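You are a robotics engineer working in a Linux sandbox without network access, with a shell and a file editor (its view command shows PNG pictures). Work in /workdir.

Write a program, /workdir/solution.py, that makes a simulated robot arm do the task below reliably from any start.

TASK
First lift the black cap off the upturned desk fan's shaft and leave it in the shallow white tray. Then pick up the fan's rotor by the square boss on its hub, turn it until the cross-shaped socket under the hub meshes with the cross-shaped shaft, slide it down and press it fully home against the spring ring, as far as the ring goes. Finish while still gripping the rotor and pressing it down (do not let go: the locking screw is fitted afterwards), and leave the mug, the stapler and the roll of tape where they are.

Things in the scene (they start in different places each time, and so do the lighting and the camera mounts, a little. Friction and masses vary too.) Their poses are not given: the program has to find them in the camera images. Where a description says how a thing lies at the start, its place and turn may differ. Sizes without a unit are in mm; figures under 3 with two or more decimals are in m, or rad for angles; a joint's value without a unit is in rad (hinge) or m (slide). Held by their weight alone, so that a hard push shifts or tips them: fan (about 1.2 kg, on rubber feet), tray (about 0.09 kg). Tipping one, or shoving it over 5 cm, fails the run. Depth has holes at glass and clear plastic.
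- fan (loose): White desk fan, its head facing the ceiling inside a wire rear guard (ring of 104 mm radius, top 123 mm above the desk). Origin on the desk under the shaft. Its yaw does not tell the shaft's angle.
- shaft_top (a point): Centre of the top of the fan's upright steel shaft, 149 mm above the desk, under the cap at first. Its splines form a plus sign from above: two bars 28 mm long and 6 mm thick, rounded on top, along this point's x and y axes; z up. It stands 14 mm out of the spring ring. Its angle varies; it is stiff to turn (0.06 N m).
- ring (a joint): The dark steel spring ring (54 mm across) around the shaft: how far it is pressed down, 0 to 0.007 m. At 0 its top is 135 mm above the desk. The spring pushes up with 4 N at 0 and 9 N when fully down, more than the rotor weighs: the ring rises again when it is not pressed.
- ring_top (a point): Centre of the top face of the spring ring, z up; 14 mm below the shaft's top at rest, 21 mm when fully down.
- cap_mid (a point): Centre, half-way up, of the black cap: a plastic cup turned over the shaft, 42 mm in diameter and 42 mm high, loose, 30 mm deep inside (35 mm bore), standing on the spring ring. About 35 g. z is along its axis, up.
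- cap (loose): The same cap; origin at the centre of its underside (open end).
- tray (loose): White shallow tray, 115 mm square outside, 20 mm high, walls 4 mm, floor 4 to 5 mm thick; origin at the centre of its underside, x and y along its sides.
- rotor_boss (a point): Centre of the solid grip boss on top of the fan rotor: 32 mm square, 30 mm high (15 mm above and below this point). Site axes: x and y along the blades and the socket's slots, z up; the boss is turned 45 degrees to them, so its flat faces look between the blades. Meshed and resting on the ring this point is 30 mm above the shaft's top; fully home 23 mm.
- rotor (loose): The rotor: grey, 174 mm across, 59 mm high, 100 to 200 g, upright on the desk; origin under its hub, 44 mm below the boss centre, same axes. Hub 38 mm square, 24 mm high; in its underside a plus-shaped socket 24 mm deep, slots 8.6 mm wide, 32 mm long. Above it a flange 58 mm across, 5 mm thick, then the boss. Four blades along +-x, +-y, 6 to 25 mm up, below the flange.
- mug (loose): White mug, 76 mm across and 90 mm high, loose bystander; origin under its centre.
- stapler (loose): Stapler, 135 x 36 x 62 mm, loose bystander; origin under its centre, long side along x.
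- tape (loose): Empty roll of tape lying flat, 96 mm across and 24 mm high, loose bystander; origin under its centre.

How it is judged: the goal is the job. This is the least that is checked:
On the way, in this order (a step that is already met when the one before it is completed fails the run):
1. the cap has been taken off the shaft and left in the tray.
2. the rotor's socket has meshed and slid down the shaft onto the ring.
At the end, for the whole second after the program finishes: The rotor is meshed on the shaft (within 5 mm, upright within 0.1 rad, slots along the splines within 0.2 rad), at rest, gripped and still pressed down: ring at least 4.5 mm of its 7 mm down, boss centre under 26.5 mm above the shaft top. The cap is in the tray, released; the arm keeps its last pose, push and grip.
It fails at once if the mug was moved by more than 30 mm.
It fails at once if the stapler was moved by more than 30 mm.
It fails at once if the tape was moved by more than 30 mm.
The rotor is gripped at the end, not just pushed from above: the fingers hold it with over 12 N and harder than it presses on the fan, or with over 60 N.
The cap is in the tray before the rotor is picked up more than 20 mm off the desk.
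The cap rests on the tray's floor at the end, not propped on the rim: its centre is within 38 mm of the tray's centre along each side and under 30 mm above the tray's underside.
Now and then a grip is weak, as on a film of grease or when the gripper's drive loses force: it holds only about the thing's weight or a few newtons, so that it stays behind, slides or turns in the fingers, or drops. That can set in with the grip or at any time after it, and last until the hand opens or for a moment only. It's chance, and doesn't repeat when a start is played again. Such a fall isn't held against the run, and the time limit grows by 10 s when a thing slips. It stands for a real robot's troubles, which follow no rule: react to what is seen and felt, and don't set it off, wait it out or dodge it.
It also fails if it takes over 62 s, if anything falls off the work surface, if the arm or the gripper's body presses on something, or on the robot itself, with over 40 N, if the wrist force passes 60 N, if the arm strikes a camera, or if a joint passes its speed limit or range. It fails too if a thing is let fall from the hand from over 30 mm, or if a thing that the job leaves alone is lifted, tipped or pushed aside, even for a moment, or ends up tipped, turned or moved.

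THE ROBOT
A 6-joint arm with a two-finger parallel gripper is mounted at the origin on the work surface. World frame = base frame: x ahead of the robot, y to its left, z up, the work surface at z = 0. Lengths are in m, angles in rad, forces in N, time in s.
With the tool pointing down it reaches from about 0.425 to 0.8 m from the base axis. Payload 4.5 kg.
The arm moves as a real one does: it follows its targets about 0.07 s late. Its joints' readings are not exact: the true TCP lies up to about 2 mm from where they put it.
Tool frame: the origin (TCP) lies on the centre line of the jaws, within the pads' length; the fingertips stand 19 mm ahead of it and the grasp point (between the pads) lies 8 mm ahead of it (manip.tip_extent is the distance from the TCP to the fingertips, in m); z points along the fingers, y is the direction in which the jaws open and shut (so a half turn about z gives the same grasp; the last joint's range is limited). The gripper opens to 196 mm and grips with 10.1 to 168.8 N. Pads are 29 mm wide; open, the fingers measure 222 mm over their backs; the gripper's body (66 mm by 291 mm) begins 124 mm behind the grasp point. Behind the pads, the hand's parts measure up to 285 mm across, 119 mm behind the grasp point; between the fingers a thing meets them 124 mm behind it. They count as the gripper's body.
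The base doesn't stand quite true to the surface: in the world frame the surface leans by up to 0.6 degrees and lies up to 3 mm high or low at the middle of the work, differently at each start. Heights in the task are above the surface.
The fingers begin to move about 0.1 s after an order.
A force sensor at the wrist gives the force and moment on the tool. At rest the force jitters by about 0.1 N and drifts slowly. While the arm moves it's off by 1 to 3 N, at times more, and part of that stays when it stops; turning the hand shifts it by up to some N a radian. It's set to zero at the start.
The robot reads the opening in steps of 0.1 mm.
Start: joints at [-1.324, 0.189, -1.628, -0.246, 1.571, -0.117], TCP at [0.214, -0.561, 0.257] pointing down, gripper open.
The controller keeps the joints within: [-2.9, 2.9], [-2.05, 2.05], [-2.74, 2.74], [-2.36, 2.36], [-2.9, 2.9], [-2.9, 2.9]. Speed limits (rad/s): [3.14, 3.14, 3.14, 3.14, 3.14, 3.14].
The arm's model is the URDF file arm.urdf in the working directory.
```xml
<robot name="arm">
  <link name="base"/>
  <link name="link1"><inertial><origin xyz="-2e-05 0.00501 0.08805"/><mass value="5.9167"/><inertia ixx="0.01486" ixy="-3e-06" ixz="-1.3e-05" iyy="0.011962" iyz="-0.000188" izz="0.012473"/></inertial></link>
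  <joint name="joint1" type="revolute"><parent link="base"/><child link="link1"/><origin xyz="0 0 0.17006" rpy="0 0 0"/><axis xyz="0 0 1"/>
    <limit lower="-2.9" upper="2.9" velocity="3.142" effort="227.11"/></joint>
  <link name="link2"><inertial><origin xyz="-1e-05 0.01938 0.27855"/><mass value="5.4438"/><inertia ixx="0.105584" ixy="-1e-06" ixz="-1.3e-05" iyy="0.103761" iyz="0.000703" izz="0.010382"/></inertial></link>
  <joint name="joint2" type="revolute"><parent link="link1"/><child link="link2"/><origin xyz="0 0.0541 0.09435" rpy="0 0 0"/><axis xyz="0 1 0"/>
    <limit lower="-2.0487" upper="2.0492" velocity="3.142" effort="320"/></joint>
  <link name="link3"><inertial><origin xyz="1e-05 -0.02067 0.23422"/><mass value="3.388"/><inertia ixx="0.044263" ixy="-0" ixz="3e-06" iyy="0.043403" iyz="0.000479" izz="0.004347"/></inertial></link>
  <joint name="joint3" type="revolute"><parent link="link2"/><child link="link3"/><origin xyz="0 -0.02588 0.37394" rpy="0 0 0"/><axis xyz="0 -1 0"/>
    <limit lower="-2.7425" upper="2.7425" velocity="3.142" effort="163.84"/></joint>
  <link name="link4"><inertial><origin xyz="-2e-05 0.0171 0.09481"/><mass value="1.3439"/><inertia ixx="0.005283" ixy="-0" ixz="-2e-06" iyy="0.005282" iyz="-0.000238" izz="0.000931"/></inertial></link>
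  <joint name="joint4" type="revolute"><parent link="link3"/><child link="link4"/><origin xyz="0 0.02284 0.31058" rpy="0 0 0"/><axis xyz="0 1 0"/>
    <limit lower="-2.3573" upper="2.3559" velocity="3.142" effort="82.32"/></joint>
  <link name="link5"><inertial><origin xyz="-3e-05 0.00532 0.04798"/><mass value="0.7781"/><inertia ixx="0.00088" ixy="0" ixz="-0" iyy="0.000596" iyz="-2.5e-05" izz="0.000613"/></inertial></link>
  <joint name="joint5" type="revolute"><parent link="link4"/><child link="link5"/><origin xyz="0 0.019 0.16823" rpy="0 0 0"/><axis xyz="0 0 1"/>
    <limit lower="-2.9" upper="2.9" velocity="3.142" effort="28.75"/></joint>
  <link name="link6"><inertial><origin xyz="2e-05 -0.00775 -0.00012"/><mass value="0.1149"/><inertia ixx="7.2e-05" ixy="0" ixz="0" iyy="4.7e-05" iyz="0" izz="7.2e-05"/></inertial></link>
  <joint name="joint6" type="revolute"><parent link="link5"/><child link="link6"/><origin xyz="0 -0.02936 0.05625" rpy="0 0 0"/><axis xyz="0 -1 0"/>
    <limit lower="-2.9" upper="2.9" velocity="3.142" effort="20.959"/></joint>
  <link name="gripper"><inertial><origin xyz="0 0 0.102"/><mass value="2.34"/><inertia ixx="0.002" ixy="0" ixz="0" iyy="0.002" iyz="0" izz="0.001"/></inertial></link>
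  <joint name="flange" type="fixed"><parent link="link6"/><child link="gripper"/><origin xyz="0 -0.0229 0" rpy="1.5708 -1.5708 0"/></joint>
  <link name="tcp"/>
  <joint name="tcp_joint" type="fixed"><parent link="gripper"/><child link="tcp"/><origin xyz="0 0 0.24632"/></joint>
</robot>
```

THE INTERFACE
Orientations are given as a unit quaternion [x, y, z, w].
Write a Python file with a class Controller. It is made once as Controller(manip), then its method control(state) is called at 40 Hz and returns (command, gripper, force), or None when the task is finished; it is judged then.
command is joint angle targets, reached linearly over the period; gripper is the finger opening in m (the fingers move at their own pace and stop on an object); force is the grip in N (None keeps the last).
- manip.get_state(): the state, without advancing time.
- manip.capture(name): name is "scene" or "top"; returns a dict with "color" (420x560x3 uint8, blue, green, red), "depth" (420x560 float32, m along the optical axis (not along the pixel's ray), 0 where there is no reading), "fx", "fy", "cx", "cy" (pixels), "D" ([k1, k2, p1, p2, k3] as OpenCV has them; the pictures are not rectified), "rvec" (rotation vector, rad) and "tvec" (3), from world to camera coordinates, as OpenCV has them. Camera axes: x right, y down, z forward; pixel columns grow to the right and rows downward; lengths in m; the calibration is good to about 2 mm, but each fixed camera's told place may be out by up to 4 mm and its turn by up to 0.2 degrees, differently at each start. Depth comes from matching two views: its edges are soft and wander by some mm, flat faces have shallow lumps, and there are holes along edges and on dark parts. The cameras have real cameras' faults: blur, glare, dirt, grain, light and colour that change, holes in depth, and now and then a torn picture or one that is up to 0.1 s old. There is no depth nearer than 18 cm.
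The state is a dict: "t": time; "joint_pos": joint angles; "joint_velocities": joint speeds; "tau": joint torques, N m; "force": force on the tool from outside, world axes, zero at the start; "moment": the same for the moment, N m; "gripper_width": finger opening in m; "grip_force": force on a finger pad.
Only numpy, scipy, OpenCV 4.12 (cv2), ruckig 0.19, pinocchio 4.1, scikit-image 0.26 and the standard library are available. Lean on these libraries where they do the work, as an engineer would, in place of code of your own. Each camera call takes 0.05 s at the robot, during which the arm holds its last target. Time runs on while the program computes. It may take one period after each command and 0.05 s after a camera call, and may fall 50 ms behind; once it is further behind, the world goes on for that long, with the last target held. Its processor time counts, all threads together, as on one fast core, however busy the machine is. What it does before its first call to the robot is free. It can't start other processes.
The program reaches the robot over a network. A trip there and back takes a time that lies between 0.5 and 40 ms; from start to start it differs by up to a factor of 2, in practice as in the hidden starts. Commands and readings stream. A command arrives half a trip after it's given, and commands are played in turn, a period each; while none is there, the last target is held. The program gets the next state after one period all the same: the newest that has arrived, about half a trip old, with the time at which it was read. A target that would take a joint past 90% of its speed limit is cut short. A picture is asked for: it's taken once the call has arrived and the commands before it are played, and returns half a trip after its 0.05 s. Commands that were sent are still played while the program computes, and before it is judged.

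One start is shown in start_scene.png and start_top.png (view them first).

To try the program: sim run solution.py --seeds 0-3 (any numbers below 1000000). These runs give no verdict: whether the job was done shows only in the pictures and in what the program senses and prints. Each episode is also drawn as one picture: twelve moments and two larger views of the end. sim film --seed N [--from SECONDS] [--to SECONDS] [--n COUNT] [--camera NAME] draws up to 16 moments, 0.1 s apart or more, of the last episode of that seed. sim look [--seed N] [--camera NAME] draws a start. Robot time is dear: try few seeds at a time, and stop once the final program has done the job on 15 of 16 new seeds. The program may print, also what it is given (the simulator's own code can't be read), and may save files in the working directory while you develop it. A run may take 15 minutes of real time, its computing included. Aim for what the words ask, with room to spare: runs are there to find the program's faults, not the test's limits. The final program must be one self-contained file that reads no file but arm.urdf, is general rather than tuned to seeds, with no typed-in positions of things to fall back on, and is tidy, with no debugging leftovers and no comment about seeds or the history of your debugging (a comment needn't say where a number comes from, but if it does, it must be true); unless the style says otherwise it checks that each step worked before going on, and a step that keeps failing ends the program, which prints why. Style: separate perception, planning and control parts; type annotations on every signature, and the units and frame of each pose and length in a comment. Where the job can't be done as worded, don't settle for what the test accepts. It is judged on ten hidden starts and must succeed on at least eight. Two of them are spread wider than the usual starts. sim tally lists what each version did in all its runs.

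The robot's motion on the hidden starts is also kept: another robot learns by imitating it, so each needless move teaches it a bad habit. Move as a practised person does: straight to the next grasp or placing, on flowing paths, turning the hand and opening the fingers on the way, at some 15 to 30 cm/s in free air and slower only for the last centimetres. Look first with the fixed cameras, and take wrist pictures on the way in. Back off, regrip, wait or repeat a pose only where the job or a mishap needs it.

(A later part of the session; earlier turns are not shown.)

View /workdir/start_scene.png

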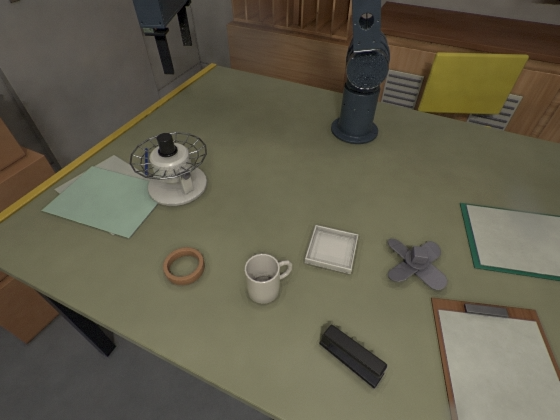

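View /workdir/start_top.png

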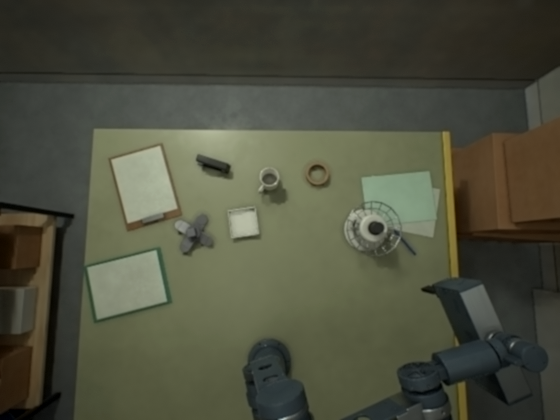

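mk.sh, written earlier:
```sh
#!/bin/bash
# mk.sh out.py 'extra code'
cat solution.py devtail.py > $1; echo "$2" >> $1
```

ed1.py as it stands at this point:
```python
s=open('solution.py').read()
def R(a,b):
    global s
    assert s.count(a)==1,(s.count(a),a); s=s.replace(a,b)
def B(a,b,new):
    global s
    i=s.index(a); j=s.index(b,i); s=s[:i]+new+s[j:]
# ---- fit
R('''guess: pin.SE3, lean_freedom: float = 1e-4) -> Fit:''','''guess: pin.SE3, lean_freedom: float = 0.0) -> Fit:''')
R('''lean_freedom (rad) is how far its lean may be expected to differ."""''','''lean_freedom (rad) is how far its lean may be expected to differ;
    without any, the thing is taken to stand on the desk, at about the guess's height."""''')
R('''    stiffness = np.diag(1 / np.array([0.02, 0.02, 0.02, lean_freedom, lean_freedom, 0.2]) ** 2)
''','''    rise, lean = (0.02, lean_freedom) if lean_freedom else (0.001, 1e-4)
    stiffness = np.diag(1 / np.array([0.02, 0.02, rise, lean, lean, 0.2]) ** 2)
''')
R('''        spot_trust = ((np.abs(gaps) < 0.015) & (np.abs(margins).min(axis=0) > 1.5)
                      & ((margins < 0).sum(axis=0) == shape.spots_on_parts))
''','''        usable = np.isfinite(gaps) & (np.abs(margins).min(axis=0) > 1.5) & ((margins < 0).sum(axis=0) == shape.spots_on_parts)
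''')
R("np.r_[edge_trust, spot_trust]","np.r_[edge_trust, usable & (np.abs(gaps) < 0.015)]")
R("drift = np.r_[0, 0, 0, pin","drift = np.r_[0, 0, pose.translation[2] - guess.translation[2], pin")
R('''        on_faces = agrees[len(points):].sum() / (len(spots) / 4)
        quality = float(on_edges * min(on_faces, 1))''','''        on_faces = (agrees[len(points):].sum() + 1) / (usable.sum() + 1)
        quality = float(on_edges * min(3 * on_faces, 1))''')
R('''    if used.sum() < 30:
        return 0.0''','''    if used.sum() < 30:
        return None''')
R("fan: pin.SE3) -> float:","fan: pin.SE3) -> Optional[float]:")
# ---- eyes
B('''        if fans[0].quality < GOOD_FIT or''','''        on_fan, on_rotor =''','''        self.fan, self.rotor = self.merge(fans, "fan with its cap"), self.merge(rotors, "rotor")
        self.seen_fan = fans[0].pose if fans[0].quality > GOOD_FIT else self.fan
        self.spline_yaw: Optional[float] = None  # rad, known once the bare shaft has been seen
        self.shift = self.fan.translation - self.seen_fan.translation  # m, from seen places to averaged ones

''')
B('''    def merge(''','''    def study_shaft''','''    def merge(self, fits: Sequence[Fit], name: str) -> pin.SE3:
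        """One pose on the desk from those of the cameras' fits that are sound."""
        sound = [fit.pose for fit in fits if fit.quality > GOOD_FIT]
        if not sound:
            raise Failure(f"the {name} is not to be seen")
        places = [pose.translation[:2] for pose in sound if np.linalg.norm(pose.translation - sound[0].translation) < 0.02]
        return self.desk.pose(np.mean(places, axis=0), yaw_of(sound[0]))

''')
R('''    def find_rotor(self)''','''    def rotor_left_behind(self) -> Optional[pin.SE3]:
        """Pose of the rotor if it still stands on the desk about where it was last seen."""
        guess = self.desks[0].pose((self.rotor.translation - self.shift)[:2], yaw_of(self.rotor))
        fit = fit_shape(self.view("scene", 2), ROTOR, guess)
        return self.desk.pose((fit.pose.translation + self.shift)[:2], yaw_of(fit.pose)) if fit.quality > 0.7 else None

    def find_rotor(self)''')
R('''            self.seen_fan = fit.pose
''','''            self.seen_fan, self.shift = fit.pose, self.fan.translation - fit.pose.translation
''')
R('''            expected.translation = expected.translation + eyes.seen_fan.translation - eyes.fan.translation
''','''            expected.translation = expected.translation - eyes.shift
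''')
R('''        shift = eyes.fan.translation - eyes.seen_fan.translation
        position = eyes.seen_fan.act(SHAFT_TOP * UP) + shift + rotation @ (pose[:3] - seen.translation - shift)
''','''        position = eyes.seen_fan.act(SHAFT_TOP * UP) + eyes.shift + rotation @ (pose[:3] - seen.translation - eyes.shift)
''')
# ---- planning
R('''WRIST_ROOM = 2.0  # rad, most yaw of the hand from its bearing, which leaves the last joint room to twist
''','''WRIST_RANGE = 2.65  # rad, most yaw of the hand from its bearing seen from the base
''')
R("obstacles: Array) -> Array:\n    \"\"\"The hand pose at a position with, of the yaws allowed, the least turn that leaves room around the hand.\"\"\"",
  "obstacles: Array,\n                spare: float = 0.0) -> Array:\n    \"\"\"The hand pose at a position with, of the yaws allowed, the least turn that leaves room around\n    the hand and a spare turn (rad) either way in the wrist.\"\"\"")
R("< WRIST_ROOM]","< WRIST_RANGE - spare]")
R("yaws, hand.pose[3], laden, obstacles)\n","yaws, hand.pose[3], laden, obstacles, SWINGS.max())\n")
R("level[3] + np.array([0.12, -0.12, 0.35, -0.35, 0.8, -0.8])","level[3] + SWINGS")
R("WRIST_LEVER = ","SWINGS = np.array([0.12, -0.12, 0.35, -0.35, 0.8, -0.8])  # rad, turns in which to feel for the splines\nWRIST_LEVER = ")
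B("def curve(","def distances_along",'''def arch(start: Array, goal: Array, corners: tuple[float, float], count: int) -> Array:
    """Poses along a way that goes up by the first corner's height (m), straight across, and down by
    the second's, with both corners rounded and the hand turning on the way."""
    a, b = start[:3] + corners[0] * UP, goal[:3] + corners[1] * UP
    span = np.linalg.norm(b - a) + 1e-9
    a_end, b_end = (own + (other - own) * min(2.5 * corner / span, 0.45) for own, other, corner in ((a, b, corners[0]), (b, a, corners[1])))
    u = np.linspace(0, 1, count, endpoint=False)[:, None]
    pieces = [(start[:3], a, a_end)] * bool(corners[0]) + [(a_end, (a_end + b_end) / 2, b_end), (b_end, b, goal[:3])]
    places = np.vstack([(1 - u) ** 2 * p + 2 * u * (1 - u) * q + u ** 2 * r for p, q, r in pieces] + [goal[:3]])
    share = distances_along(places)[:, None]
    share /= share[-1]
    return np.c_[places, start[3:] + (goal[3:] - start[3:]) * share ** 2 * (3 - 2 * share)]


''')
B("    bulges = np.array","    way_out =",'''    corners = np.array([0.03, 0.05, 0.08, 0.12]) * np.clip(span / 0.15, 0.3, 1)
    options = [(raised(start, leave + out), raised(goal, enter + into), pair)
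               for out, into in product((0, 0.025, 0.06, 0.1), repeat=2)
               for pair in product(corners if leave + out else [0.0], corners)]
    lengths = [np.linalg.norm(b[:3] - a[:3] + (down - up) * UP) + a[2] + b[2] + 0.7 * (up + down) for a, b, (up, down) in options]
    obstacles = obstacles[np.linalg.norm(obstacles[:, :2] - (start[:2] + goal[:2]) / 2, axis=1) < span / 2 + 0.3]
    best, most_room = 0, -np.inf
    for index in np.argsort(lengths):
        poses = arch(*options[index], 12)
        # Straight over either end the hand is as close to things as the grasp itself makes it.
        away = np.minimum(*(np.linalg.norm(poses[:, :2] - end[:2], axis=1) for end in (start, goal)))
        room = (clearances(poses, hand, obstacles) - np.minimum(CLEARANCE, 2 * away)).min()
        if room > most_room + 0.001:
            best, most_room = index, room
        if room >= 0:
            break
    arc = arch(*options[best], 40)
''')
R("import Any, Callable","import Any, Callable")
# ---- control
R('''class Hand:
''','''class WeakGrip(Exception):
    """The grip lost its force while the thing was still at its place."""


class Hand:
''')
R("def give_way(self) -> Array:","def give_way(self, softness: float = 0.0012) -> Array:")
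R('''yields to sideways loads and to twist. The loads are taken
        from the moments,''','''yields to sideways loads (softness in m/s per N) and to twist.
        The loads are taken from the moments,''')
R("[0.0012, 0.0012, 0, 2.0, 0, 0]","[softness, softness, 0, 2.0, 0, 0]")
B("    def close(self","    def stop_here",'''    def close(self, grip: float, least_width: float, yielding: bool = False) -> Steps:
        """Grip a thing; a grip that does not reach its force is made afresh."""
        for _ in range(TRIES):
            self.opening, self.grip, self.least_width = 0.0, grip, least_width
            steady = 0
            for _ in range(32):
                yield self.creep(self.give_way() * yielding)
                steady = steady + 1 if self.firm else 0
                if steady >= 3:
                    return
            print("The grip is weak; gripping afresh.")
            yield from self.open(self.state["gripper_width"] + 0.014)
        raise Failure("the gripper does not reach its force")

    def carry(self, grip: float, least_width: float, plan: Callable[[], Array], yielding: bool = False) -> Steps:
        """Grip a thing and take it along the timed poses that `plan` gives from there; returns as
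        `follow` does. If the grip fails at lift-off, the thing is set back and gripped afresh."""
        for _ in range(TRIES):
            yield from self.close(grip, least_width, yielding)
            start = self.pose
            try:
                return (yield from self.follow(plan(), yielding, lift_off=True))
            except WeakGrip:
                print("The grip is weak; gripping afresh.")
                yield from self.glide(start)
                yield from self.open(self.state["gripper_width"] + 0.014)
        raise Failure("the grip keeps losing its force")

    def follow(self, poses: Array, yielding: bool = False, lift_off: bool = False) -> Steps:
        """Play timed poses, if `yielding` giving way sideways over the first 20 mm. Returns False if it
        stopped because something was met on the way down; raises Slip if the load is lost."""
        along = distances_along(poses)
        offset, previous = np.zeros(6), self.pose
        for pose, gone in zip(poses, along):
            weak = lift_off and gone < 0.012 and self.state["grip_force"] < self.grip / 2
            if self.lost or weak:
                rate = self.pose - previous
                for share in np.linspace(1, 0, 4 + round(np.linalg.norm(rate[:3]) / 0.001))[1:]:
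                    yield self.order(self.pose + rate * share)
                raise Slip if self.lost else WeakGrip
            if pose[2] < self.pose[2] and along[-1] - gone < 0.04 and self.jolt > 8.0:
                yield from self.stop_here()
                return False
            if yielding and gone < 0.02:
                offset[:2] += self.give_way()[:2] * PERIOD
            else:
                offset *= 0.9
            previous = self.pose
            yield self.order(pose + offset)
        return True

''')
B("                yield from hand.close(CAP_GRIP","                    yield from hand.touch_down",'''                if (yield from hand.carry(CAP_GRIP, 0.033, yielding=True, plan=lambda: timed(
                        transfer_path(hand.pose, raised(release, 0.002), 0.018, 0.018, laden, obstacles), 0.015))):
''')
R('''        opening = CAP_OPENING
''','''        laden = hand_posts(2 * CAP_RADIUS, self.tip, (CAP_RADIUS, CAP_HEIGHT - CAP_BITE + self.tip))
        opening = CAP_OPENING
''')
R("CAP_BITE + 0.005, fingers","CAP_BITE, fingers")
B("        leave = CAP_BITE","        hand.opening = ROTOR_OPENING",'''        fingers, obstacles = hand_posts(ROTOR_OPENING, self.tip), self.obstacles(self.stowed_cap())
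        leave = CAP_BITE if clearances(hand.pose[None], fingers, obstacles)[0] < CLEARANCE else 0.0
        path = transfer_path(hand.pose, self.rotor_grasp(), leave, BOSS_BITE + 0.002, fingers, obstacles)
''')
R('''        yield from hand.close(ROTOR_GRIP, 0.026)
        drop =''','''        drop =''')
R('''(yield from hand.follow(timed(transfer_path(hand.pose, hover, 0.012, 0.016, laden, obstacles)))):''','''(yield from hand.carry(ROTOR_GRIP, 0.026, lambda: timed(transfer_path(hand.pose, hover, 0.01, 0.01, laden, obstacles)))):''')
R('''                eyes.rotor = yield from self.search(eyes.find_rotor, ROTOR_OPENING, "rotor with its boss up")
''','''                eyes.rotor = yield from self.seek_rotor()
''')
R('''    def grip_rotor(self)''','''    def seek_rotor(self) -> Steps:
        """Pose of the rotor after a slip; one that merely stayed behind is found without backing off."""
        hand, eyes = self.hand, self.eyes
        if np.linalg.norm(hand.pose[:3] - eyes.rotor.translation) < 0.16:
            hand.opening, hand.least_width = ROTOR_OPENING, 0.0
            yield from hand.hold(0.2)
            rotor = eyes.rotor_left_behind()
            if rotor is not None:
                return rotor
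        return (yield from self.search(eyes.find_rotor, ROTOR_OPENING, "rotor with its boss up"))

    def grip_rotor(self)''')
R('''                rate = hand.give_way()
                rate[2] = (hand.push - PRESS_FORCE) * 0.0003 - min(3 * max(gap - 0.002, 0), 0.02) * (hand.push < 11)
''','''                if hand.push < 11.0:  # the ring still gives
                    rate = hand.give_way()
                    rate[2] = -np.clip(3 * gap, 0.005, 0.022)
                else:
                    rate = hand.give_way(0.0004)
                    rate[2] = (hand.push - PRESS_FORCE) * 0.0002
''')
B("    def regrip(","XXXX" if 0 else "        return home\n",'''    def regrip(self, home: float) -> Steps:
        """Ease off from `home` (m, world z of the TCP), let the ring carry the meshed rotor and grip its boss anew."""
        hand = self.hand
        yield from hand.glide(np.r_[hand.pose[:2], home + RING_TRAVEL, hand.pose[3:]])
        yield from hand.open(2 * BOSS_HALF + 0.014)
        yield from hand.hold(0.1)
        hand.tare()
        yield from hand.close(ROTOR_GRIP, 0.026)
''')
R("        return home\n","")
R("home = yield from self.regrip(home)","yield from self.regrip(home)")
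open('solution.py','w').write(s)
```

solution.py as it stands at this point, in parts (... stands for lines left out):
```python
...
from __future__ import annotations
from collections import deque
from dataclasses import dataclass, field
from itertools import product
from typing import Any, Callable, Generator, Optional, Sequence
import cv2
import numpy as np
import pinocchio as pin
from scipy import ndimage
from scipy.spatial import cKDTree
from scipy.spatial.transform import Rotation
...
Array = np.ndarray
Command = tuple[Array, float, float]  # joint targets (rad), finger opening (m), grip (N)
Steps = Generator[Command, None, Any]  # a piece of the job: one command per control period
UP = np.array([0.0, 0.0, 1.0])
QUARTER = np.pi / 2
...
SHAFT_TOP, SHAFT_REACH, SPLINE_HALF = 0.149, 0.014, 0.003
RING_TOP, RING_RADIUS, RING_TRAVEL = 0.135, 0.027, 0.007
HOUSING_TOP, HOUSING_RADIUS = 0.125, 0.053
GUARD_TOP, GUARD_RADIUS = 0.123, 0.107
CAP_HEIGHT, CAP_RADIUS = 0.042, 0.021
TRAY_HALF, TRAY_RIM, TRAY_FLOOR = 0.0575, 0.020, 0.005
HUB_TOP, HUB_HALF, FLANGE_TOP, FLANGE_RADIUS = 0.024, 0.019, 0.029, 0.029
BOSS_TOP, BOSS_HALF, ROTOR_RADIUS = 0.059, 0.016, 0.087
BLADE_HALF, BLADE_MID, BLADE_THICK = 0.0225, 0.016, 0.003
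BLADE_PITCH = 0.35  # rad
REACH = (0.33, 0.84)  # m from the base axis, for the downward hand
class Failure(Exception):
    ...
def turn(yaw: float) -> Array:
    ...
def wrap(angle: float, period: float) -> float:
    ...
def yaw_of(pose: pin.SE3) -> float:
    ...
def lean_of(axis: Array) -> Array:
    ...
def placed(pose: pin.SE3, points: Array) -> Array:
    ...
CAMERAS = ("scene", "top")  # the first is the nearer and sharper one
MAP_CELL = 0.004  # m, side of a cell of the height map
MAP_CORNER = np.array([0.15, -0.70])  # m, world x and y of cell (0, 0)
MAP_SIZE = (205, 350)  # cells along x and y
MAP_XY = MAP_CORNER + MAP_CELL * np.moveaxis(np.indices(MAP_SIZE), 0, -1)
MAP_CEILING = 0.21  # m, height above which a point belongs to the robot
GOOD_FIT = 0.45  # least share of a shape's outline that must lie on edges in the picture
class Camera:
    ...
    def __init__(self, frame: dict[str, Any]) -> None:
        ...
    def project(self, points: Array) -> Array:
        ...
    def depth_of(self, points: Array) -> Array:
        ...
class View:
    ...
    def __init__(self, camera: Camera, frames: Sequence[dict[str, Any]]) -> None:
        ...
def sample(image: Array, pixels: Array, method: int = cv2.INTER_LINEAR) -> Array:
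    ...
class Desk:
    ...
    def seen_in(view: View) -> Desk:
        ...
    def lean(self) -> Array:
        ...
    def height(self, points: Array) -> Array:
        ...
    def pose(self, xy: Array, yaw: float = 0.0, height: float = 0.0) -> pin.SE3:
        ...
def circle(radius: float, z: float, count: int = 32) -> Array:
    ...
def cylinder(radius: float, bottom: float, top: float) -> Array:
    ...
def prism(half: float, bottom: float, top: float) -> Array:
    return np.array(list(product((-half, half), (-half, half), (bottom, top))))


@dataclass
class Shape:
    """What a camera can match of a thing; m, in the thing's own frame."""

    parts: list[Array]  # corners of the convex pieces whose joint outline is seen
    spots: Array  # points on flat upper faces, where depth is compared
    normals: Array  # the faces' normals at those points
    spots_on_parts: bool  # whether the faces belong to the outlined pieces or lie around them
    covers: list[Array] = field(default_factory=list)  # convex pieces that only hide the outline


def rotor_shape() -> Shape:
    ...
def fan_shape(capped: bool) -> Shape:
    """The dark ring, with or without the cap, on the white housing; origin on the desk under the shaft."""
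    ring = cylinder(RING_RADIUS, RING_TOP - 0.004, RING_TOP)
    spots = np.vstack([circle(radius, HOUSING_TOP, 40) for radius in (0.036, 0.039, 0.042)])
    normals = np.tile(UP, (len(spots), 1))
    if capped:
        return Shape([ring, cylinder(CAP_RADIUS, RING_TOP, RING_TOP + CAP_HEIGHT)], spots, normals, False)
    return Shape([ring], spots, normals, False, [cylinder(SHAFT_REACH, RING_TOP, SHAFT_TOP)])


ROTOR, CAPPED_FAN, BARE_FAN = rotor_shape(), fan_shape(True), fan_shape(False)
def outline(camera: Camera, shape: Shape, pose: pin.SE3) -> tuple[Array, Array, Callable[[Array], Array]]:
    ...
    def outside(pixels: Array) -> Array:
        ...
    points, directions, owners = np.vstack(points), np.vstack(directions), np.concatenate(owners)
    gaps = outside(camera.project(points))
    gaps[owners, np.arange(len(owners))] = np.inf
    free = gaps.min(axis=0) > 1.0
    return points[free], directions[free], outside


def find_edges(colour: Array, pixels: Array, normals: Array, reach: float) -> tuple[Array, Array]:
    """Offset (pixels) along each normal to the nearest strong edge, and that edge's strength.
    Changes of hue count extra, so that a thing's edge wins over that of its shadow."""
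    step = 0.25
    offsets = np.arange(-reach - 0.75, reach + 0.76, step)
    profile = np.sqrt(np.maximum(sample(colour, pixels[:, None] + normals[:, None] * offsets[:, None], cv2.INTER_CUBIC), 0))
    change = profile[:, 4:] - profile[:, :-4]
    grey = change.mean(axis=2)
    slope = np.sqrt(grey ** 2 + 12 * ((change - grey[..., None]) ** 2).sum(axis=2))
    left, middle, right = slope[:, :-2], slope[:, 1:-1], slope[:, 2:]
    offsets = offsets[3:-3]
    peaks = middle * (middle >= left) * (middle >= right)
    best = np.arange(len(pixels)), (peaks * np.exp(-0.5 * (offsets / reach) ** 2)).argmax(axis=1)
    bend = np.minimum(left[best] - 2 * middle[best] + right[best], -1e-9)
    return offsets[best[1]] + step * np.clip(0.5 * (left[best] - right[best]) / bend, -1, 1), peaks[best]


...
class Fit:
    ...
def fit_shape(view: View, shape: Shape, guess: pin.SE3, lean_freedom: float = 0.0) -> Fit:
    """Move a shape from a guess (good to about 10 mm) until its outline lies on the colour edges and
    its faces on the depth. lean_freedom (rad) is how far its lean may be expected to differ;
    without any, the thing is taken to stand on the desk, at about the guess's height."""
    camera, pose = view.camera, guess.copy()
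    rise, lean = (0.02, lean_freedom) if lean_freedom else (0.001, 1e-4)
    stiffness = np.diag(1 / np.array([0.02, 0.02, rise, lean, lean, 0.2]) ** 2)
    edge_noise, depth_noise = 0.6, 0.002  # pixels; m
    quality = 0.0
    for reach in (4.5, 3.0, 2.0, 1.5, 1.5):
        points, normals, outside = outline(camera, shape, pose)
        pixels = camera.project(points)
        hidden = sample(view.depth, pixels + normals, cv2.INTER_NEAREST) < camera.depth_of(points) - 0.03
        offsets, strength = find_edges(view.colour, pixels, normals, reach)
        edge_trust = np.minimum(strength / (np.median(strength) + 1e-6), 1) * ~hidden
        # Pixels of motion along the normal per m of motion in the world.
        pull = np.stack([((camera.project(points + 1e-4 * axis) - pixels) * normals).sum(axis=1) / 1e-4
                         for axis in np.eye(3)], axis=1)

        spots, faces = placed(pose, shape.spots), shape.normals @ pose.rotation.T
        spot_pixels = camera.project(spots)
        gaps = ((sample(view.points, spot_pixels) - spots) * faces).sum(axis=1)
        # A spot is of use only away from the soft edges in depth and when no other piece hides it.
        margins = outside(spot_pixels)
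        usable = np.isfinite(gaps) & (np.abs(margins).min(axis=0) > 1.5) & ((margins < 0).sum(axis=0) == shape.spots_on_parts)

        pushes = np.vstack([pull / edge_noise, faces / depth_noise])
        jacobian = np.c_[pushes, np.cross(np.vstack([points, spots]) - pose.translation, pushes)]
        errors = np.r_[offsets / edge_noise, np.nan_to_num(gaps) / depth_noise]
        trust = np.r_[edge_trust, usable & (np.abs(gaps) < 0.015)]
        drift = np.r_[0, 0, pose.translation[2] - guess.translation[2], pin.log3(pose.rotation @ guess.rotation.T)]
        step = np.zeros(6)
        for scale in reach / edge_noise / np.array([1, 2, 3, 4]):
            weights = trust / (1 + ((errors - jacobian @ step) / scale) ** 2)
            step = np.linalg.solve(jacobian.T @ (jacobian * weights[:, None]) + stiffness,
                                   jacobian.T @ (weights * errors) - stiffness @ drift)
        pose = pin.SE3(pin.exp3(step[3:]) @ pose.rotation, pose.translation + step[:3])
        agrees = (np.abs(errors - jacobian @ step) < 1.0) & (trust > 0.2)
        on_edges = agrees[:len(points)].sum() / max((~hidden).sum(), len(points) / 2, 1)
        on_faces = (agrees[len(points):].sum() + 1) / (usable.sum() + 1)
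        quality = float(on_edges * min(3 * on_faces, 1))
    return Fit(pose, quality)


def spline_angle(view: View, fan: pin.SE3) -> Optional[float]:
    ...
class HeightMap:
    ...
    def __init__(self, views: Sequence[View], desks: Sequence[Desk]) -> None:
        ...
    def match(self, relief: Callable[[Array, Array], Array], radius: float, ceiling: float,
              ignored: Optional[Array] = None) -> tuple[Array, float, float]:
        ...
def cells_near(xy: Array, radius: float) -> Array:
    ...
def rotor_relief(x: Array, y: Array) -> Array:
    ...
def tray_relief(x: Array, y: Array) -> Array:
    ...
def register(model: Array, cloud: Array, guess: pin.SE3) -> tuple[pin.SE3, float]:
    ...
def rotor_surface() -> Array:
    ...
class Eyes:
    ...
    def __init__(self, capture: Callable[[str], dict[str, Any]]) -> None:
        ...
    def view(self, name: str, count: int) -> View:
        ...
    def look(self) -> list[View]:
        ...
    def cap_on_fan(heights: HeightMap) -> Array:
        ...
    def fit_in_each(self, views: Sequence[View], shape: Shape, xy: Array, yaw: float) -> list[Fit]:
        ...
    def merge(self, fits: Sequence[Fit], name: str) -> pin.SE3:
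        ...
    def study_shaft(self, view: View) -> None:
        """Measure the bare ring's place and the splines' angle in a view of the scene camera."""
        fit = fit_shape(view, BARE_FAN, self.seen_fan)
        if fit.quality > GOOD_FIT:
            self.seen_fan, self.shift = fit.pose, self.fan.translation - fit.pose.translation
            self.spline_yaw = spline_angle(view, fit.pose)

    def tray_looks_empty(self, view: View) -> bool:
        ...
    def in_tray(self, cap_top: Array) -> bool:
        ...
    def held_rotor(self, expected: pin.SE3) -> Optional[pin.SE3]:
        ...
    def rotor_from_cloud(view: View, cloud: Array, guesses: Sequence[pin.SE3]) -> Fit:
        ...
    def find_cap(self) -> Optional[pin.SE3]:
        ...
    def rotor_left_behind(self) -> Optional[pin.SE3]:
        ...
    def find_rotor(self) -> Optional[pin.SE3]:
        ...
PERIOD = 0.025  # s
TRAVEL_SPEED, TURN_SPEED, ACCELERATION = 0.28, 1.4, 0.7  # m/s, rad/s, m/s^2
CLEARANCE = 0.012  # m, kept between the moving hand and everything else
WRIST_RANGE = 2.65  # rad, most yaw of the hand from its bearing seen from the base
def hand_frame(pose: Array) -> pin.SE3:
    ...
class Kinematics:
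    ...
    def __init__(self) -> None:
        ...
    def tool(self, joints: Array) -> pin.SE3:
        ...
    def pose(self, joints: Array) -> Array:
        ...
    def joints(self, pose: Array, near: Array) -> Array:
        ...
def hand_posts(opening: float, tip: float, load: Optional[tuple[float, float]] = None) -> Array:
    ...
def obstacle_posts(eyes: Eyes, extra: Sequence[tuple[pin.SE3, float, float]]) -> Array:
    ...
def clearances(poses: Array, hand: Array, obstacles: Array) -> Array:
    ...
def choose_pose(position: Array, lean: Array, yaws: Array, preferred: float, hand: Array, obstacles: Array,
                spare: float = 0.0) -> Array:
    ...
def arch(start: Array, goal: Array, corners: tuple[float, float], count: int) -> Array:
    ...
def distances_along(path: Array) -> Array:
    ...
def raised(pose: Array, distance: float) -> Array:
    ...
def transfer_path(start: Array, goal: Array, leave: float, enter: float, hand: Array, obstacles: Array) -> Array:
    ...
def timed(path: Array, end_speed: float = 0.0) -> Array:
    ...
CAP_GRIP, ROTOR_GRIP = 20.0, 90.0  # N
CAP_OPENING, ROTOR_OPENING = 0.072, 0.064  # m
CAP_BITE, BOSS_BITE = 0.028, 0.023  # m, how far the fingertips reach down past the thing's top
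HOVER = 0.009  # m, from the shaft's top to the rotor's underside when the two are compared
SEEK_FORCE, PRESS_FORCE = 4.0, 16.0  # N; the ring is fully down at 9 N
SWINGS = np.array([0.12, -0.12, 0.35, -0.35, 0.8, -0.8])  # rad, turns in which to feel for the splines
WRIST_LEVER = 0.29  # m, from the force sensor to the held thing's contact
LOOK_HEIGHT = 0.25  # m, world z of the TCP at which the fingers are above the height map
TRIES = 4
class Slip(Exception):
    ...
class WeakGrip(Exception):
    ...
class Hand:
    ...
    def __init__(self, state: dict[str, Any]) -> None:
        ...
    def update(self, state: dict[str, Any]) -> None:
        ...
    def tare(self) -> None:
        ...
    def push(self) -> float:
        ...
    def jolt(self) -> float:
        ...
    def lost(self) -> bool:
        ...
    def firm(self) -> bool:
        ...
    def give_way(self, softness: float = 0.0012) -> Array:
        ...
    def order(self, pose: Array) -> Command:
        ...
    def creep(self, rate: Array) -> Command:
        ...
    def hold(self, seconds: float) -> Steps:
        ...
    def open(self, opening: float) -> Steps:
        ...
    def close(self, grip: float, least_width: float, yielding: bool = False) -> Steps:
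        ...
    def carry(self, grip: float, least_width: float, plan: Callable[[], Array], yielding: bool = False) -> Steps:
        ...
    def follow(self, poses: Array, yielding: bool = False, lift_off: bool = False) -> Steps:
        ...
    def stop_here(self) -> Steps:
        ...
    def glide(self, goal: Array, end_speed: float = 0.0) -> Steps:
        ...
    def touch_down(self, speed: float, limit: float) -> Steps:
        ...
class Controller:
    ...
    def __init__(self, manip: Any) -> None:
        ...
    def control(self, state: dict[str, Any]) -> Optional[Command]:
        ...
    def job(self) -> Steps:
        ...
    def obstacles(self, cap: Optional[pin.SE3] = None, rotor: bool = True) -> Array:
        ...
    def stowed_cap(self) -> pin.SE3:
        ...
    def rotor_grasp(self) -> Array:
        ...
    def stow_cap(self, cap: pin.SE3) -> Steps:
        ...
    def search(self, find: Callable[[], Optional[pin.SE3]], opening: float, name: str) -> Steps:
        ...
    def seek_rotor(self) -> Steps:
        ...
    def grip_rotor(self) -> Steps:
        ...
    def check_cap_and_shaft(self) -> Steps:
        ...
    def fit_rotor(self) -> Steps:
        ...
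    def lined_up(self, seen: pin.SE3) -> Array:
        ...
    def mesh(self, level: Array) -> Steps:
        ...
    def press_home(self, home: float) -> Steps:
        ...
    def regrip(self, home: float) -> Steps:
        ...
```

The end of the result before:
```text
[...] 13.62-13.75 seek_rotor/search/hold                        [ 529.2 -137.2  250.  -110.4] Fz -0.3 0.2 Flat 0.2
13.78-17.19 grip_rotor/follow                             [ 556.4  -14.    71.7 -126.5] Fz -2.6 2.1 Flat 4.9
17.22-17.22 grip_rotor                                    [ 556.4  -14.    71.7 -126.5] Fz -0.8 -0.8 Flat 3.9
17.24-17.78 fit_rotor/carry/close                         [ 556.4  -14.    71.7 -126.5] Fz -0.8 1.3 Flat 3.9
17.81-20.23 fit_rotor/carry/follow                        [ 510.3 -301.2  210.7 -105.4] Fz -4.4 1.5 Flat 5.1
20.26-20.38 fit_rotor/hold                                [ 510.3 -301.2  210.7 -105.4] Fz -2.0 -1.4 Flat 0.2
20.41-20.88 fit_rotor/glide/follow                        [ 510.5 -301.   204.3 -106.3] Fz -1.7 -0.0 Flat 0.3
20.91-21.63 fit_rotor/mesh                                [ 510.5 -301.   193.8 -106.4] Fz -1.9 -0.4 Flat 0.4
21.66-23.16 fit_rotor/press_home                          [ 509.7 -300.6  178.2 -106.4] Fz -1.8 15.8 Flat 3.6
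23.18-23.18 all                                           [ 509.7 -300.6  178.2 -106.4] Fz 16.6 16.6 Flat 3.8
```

```bash
cd /workdir; cat > t9.py <<'E'
import pickle,numpy as np,solution as S,itertools,cv2,sys,pinocchio as pin
np.set_printoptions(precision=1,suppress=True,linewidth=200)
def ov(v,shape,pose,c,R,size=450):
    c=np.round(v.camera.project(c)[0]).astype(int); k=size/2/R
    im=cv2.resize(v.colour[c[1]-R:c[1]+R,c[0]-R:c[0]+R].astype(np.uint8),(size,size),interpolation=cv2.INTER_CUBIC)
    for p in v.camera.project(S.outline(v.camera,shape,pose)[0]): cv2.circle(im,tuple(np.round((p-c+R+.5)*k-.5).astype(int)),1,(0,0,255),-1)
    return im
def bursts(f):
    log,pics,info=pickle.load(open(f,'rb'))
    B=[(log[min(k[0],len(log)-1)][0],k[1],[p[2] for p in g]) for k,g in itertools.groupby(pics,lambda p:p[:2])]
    cam=S.Camera(B[0][2][0]); first=S.View(cam,B[0][2][:3])
    shaft=S.View(cam,[b for b in B if b[1]=='scene' and len(b[2])==5][-1][2]); hover=S.View(cam,[b for b in B if b[1]=='scene'][-1][2])
    return log,info,first,shaft,hover
if __name__=='__main__':
  rows=[]
  for f in sys.argv[1:]:
    log,info,first,shaft,hover=bursts(f); fan=pin.SE3(info['seen_fan']); seen=pin.SE3(info['seen'][-1][0])
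    a=S.fit_shape(first,S.CAPPED_FAN,fan); b=S.fit_shape(shaft,S.BARE_FAN,fan); r=S.fit_shape(hover,S.ROTOR,seen,.02)
    print(f,(a.pose.translation-fan.translation)*1e3,a.quality,(b.pose.translation-fan.translation)*1e3,b.quality,r.quality)
    rows.append(np.hstack([ov(first,S.CAPPED_FAN,a.pose,fan.act(.14*S.UP),30),ov(shaft,S.BARE_FAN,fan,fan.act(.135*S.UP),28),ov(hover,S.ROTOR,seen,fan.act(.17*S.UP),48)]))
  cv2.imwrite('pics/d.png',np.vstack(rows))
E
python t9.py logs/2183315.pkl logs/2175767.pkl logs/2181173.pkl logs/2175776.pkl
```

View /workdir/pics/d.png

```text
logs/2183315.pkl [ 4.3 -0.4  0. ] 0.9571428571428572 [ 0. -0.  0.] 0.6444444444444445 0.8757062146892656
logs/2175767.pkl [-0.7 -0.3  0. ] 0.8 [-0.  0. -0.] 0.9714285714285714 0.8402777777777778
logs/2181173.pkl [ 0.7 -0.1  0. ] 0.6857142857142857 [ 0.1 -0.1 -0. ] 0.9555555555555556 0.8950617283950617
logs/2175776.pkl [ 0.   0.  -0.1] 0.875 [-0. -0.  0.] 1.0 0.867816091954023
```

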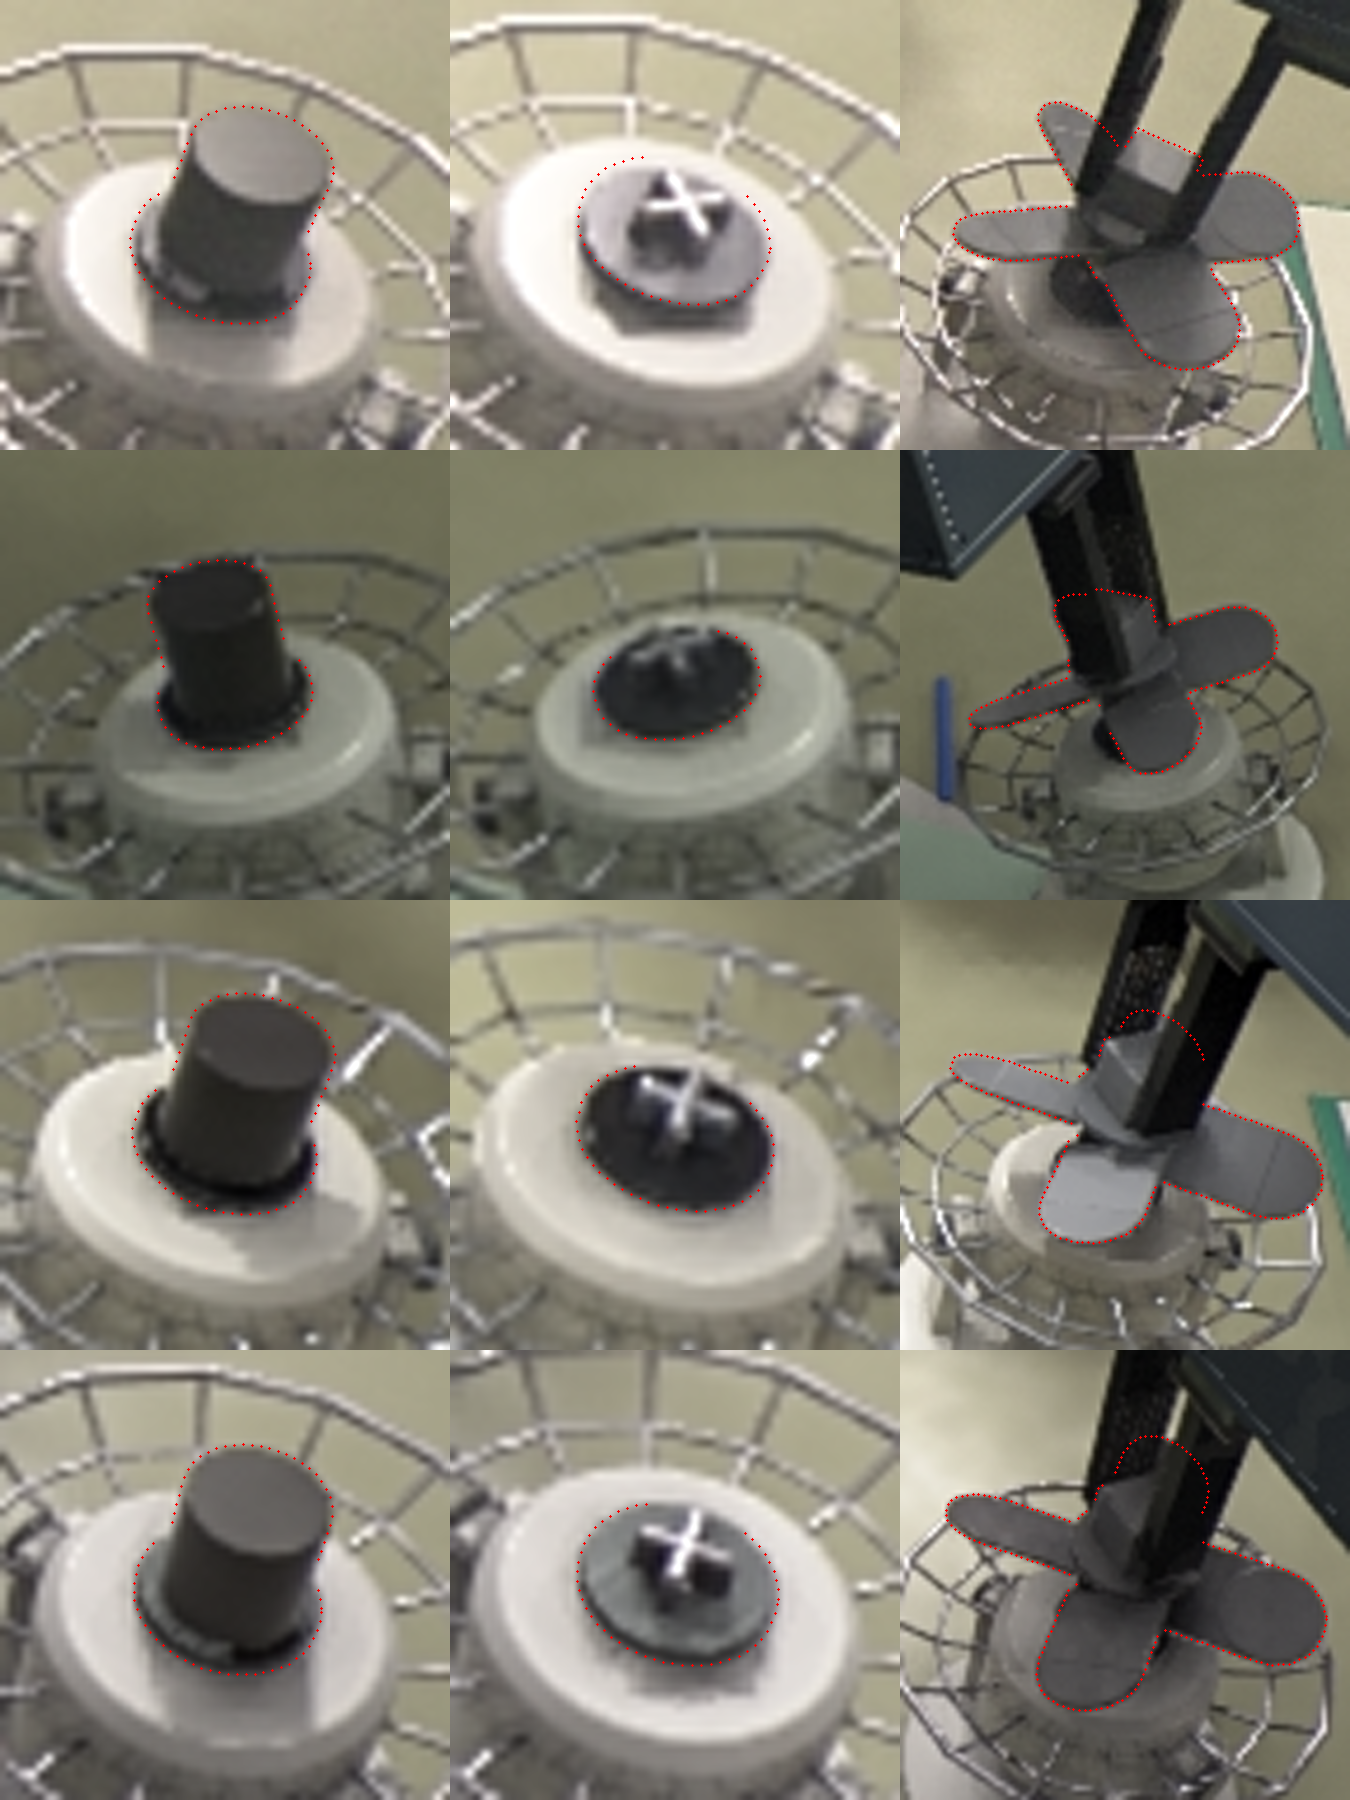

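```bash
cd /workdir; cat > ed4.py <<'E'
exec(open('ed1.py').read().split('# ---- fit')[0])
R('''that only hide the outline
''','''that only hide the outline
    dark: bool = False  # whether the thing is always darker than what surrounds it
''')
R("RING_TOP, SHAFT_TOP)])","RING_TOP, SHAFT_TOP)], dark=True)")
R("normals: Array, reach: float) ->","normals: Array, reach: float, dark: bool) ->")
R('''wins over that of its shadow."""''','''wins over that of its shadow. For a
    dark thing only edges that brighten outward count, which leaves out glare on its top."""''')
R("    peaks = middle * (middle >= left) * (middle >= right)\n","    peaks = middle * (middle >= left) * (middle >= right) * ((grey[:, 1:-1] > 0) | (not dark))\n")
R("pixels, normals, reach)\n","pixels, normals, reach, shape.dark)\n")
R('''        if fit.quality > GOOD_FIT:
            self.seen_fan, self.shift = fit.pose, self.fan.translation - fit.pose.translation
            self.spline_yaw = spline_angle(view, fit.pose)
''','''        if fit.quality > 0.7:
            self.seen_fan, self.shift = fit.pose, self.fan.translation - fit.pose.translation
        self.spline_yaw = spline_angle(view, self.seen_fan)
''')
open('solution.py','w').write(s)
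E
python ed4.py; python t9.py logs/21*.pkl
./mk.sh devC.py "FAULT=drop('fit_rotor/hold',0.0)"; sed -i "s/FAULT=drop('fit_rotor\/hold',0.0)/FAULT=both(drop('stow_cap\/carry\/follow',0.55),drop('fit_rotor\/carry\/follow',2.1))/" devC.py; sim run devC.py --seeds 9-11
```

```text
logs/2175767.pkl [-0.7 -0.3  0. ] 0.8 [-0.  0. -0.] 0.9714285714285714 0.8402777777777778
logs/2175776.pkl [ 0.   0.  -0.1] 0.875 [-0.  0.  0.] 1.0 0.867816091954023
logs/2175815.pkl [-0.   0.   0.1] 0.8518518518518519 [0.  0.1 0. ] 0.8387096774193549 0.9243697478991597
logs/2176096.pkl [ 0.   0.1 -0.1] 0.8088235294117647 [-0.1 -0.  -0. ] 0.8604651162790697 0.8509316770186336
logs/2180985.pkl [-0.4 -0.2 -0.4] 0.847457627118644 [ 0.1 -0.1  0.1] 0.8529411764705882 0.8958333333333334
logs/2181173.pkl [ 0.7 -0.1  0. ] 0.6857142857142857 [ 0.1 -0.1 -0. ] 0.9555555555555556 0.8950617283950617
logs/2183227.pkl [ 0.1 -0.6  0.1] 0.7931034482758621 [-0.3 -0.2 -0. ] 0.8181818181818182 0.8527131782945736
logs/2183315.pkl [ 4.3 -0.4  0. ] 0.9571428571428572 [5.4 0.2 0.1] 0.9318181818181818 0.8757062146892656
seed 9: ran (33.92 s, 0.97 s of it while the program computed)
  peaks (forces smoothed over 0.04 s; joint_speed as a share of its limit): {'wrist_N': 20.44, 'joint_speed': 0.49}
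  printed:
    The cap slipped; looking for it.
    corr [ 1.3  1.3 15.2 74.  -0.4 -0.2] lean [0.015 0.013]
    The rotor slipped; looking for it.
    corr [ 0.   0.2 -9.4 -4.3  0.   0. ] lean [-0.001  0.015]
    Done: the cap is in the tray and the rotor is held fully home.
    t_done 32.59 final-level [ 8.00e-01 -7.00e-01 -2.16e+01  8.16e+02] push 17.1 grip 89.9
    logs/2184716.pkl 37
seed 10: ran (24.33 s, 1.16 s of it while the program computed)
  peaks (forces smoothed over 0.04 s; joint_speed as a share of its limit): {'wrist_N': 19.8, 'joint_speed': 0.23}
  printed:
    The cap slipped; looking for it.
    The rotor slipped; looking for it.
    corr [-1.2 -0.7 -9.4 14.5 -0.1  0.1] lean [ 0.012 -0.004]
    Done: the cap is in the tray and the rotor is held fully home.
    t_done 22.98 final-level [  0.7   0.4 -21.2  -6.4] push 18.7 grip 89.8
    logs/2184546.pkl 34
seed 11: stopped at 9.91 s: the force at the wrist passed 60 N (9.91 s, 0.6 s of it while the program computed)
  peaks (forces smoothed over 0.04 s; joint_speed as a share of its limit): {'wrist_N': 60.66, 'joint_speed': 0.3}
  printed:
    The cap slipped; looking for it.
seed 9 drawn, picture: /workdir/pics/film_27_9.png
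seed 10 drawn, picture: /workdir/pics/film_27_10.png
seed 11 drawn, picture: /workdir/pics/film_27_11.png
3 run
```

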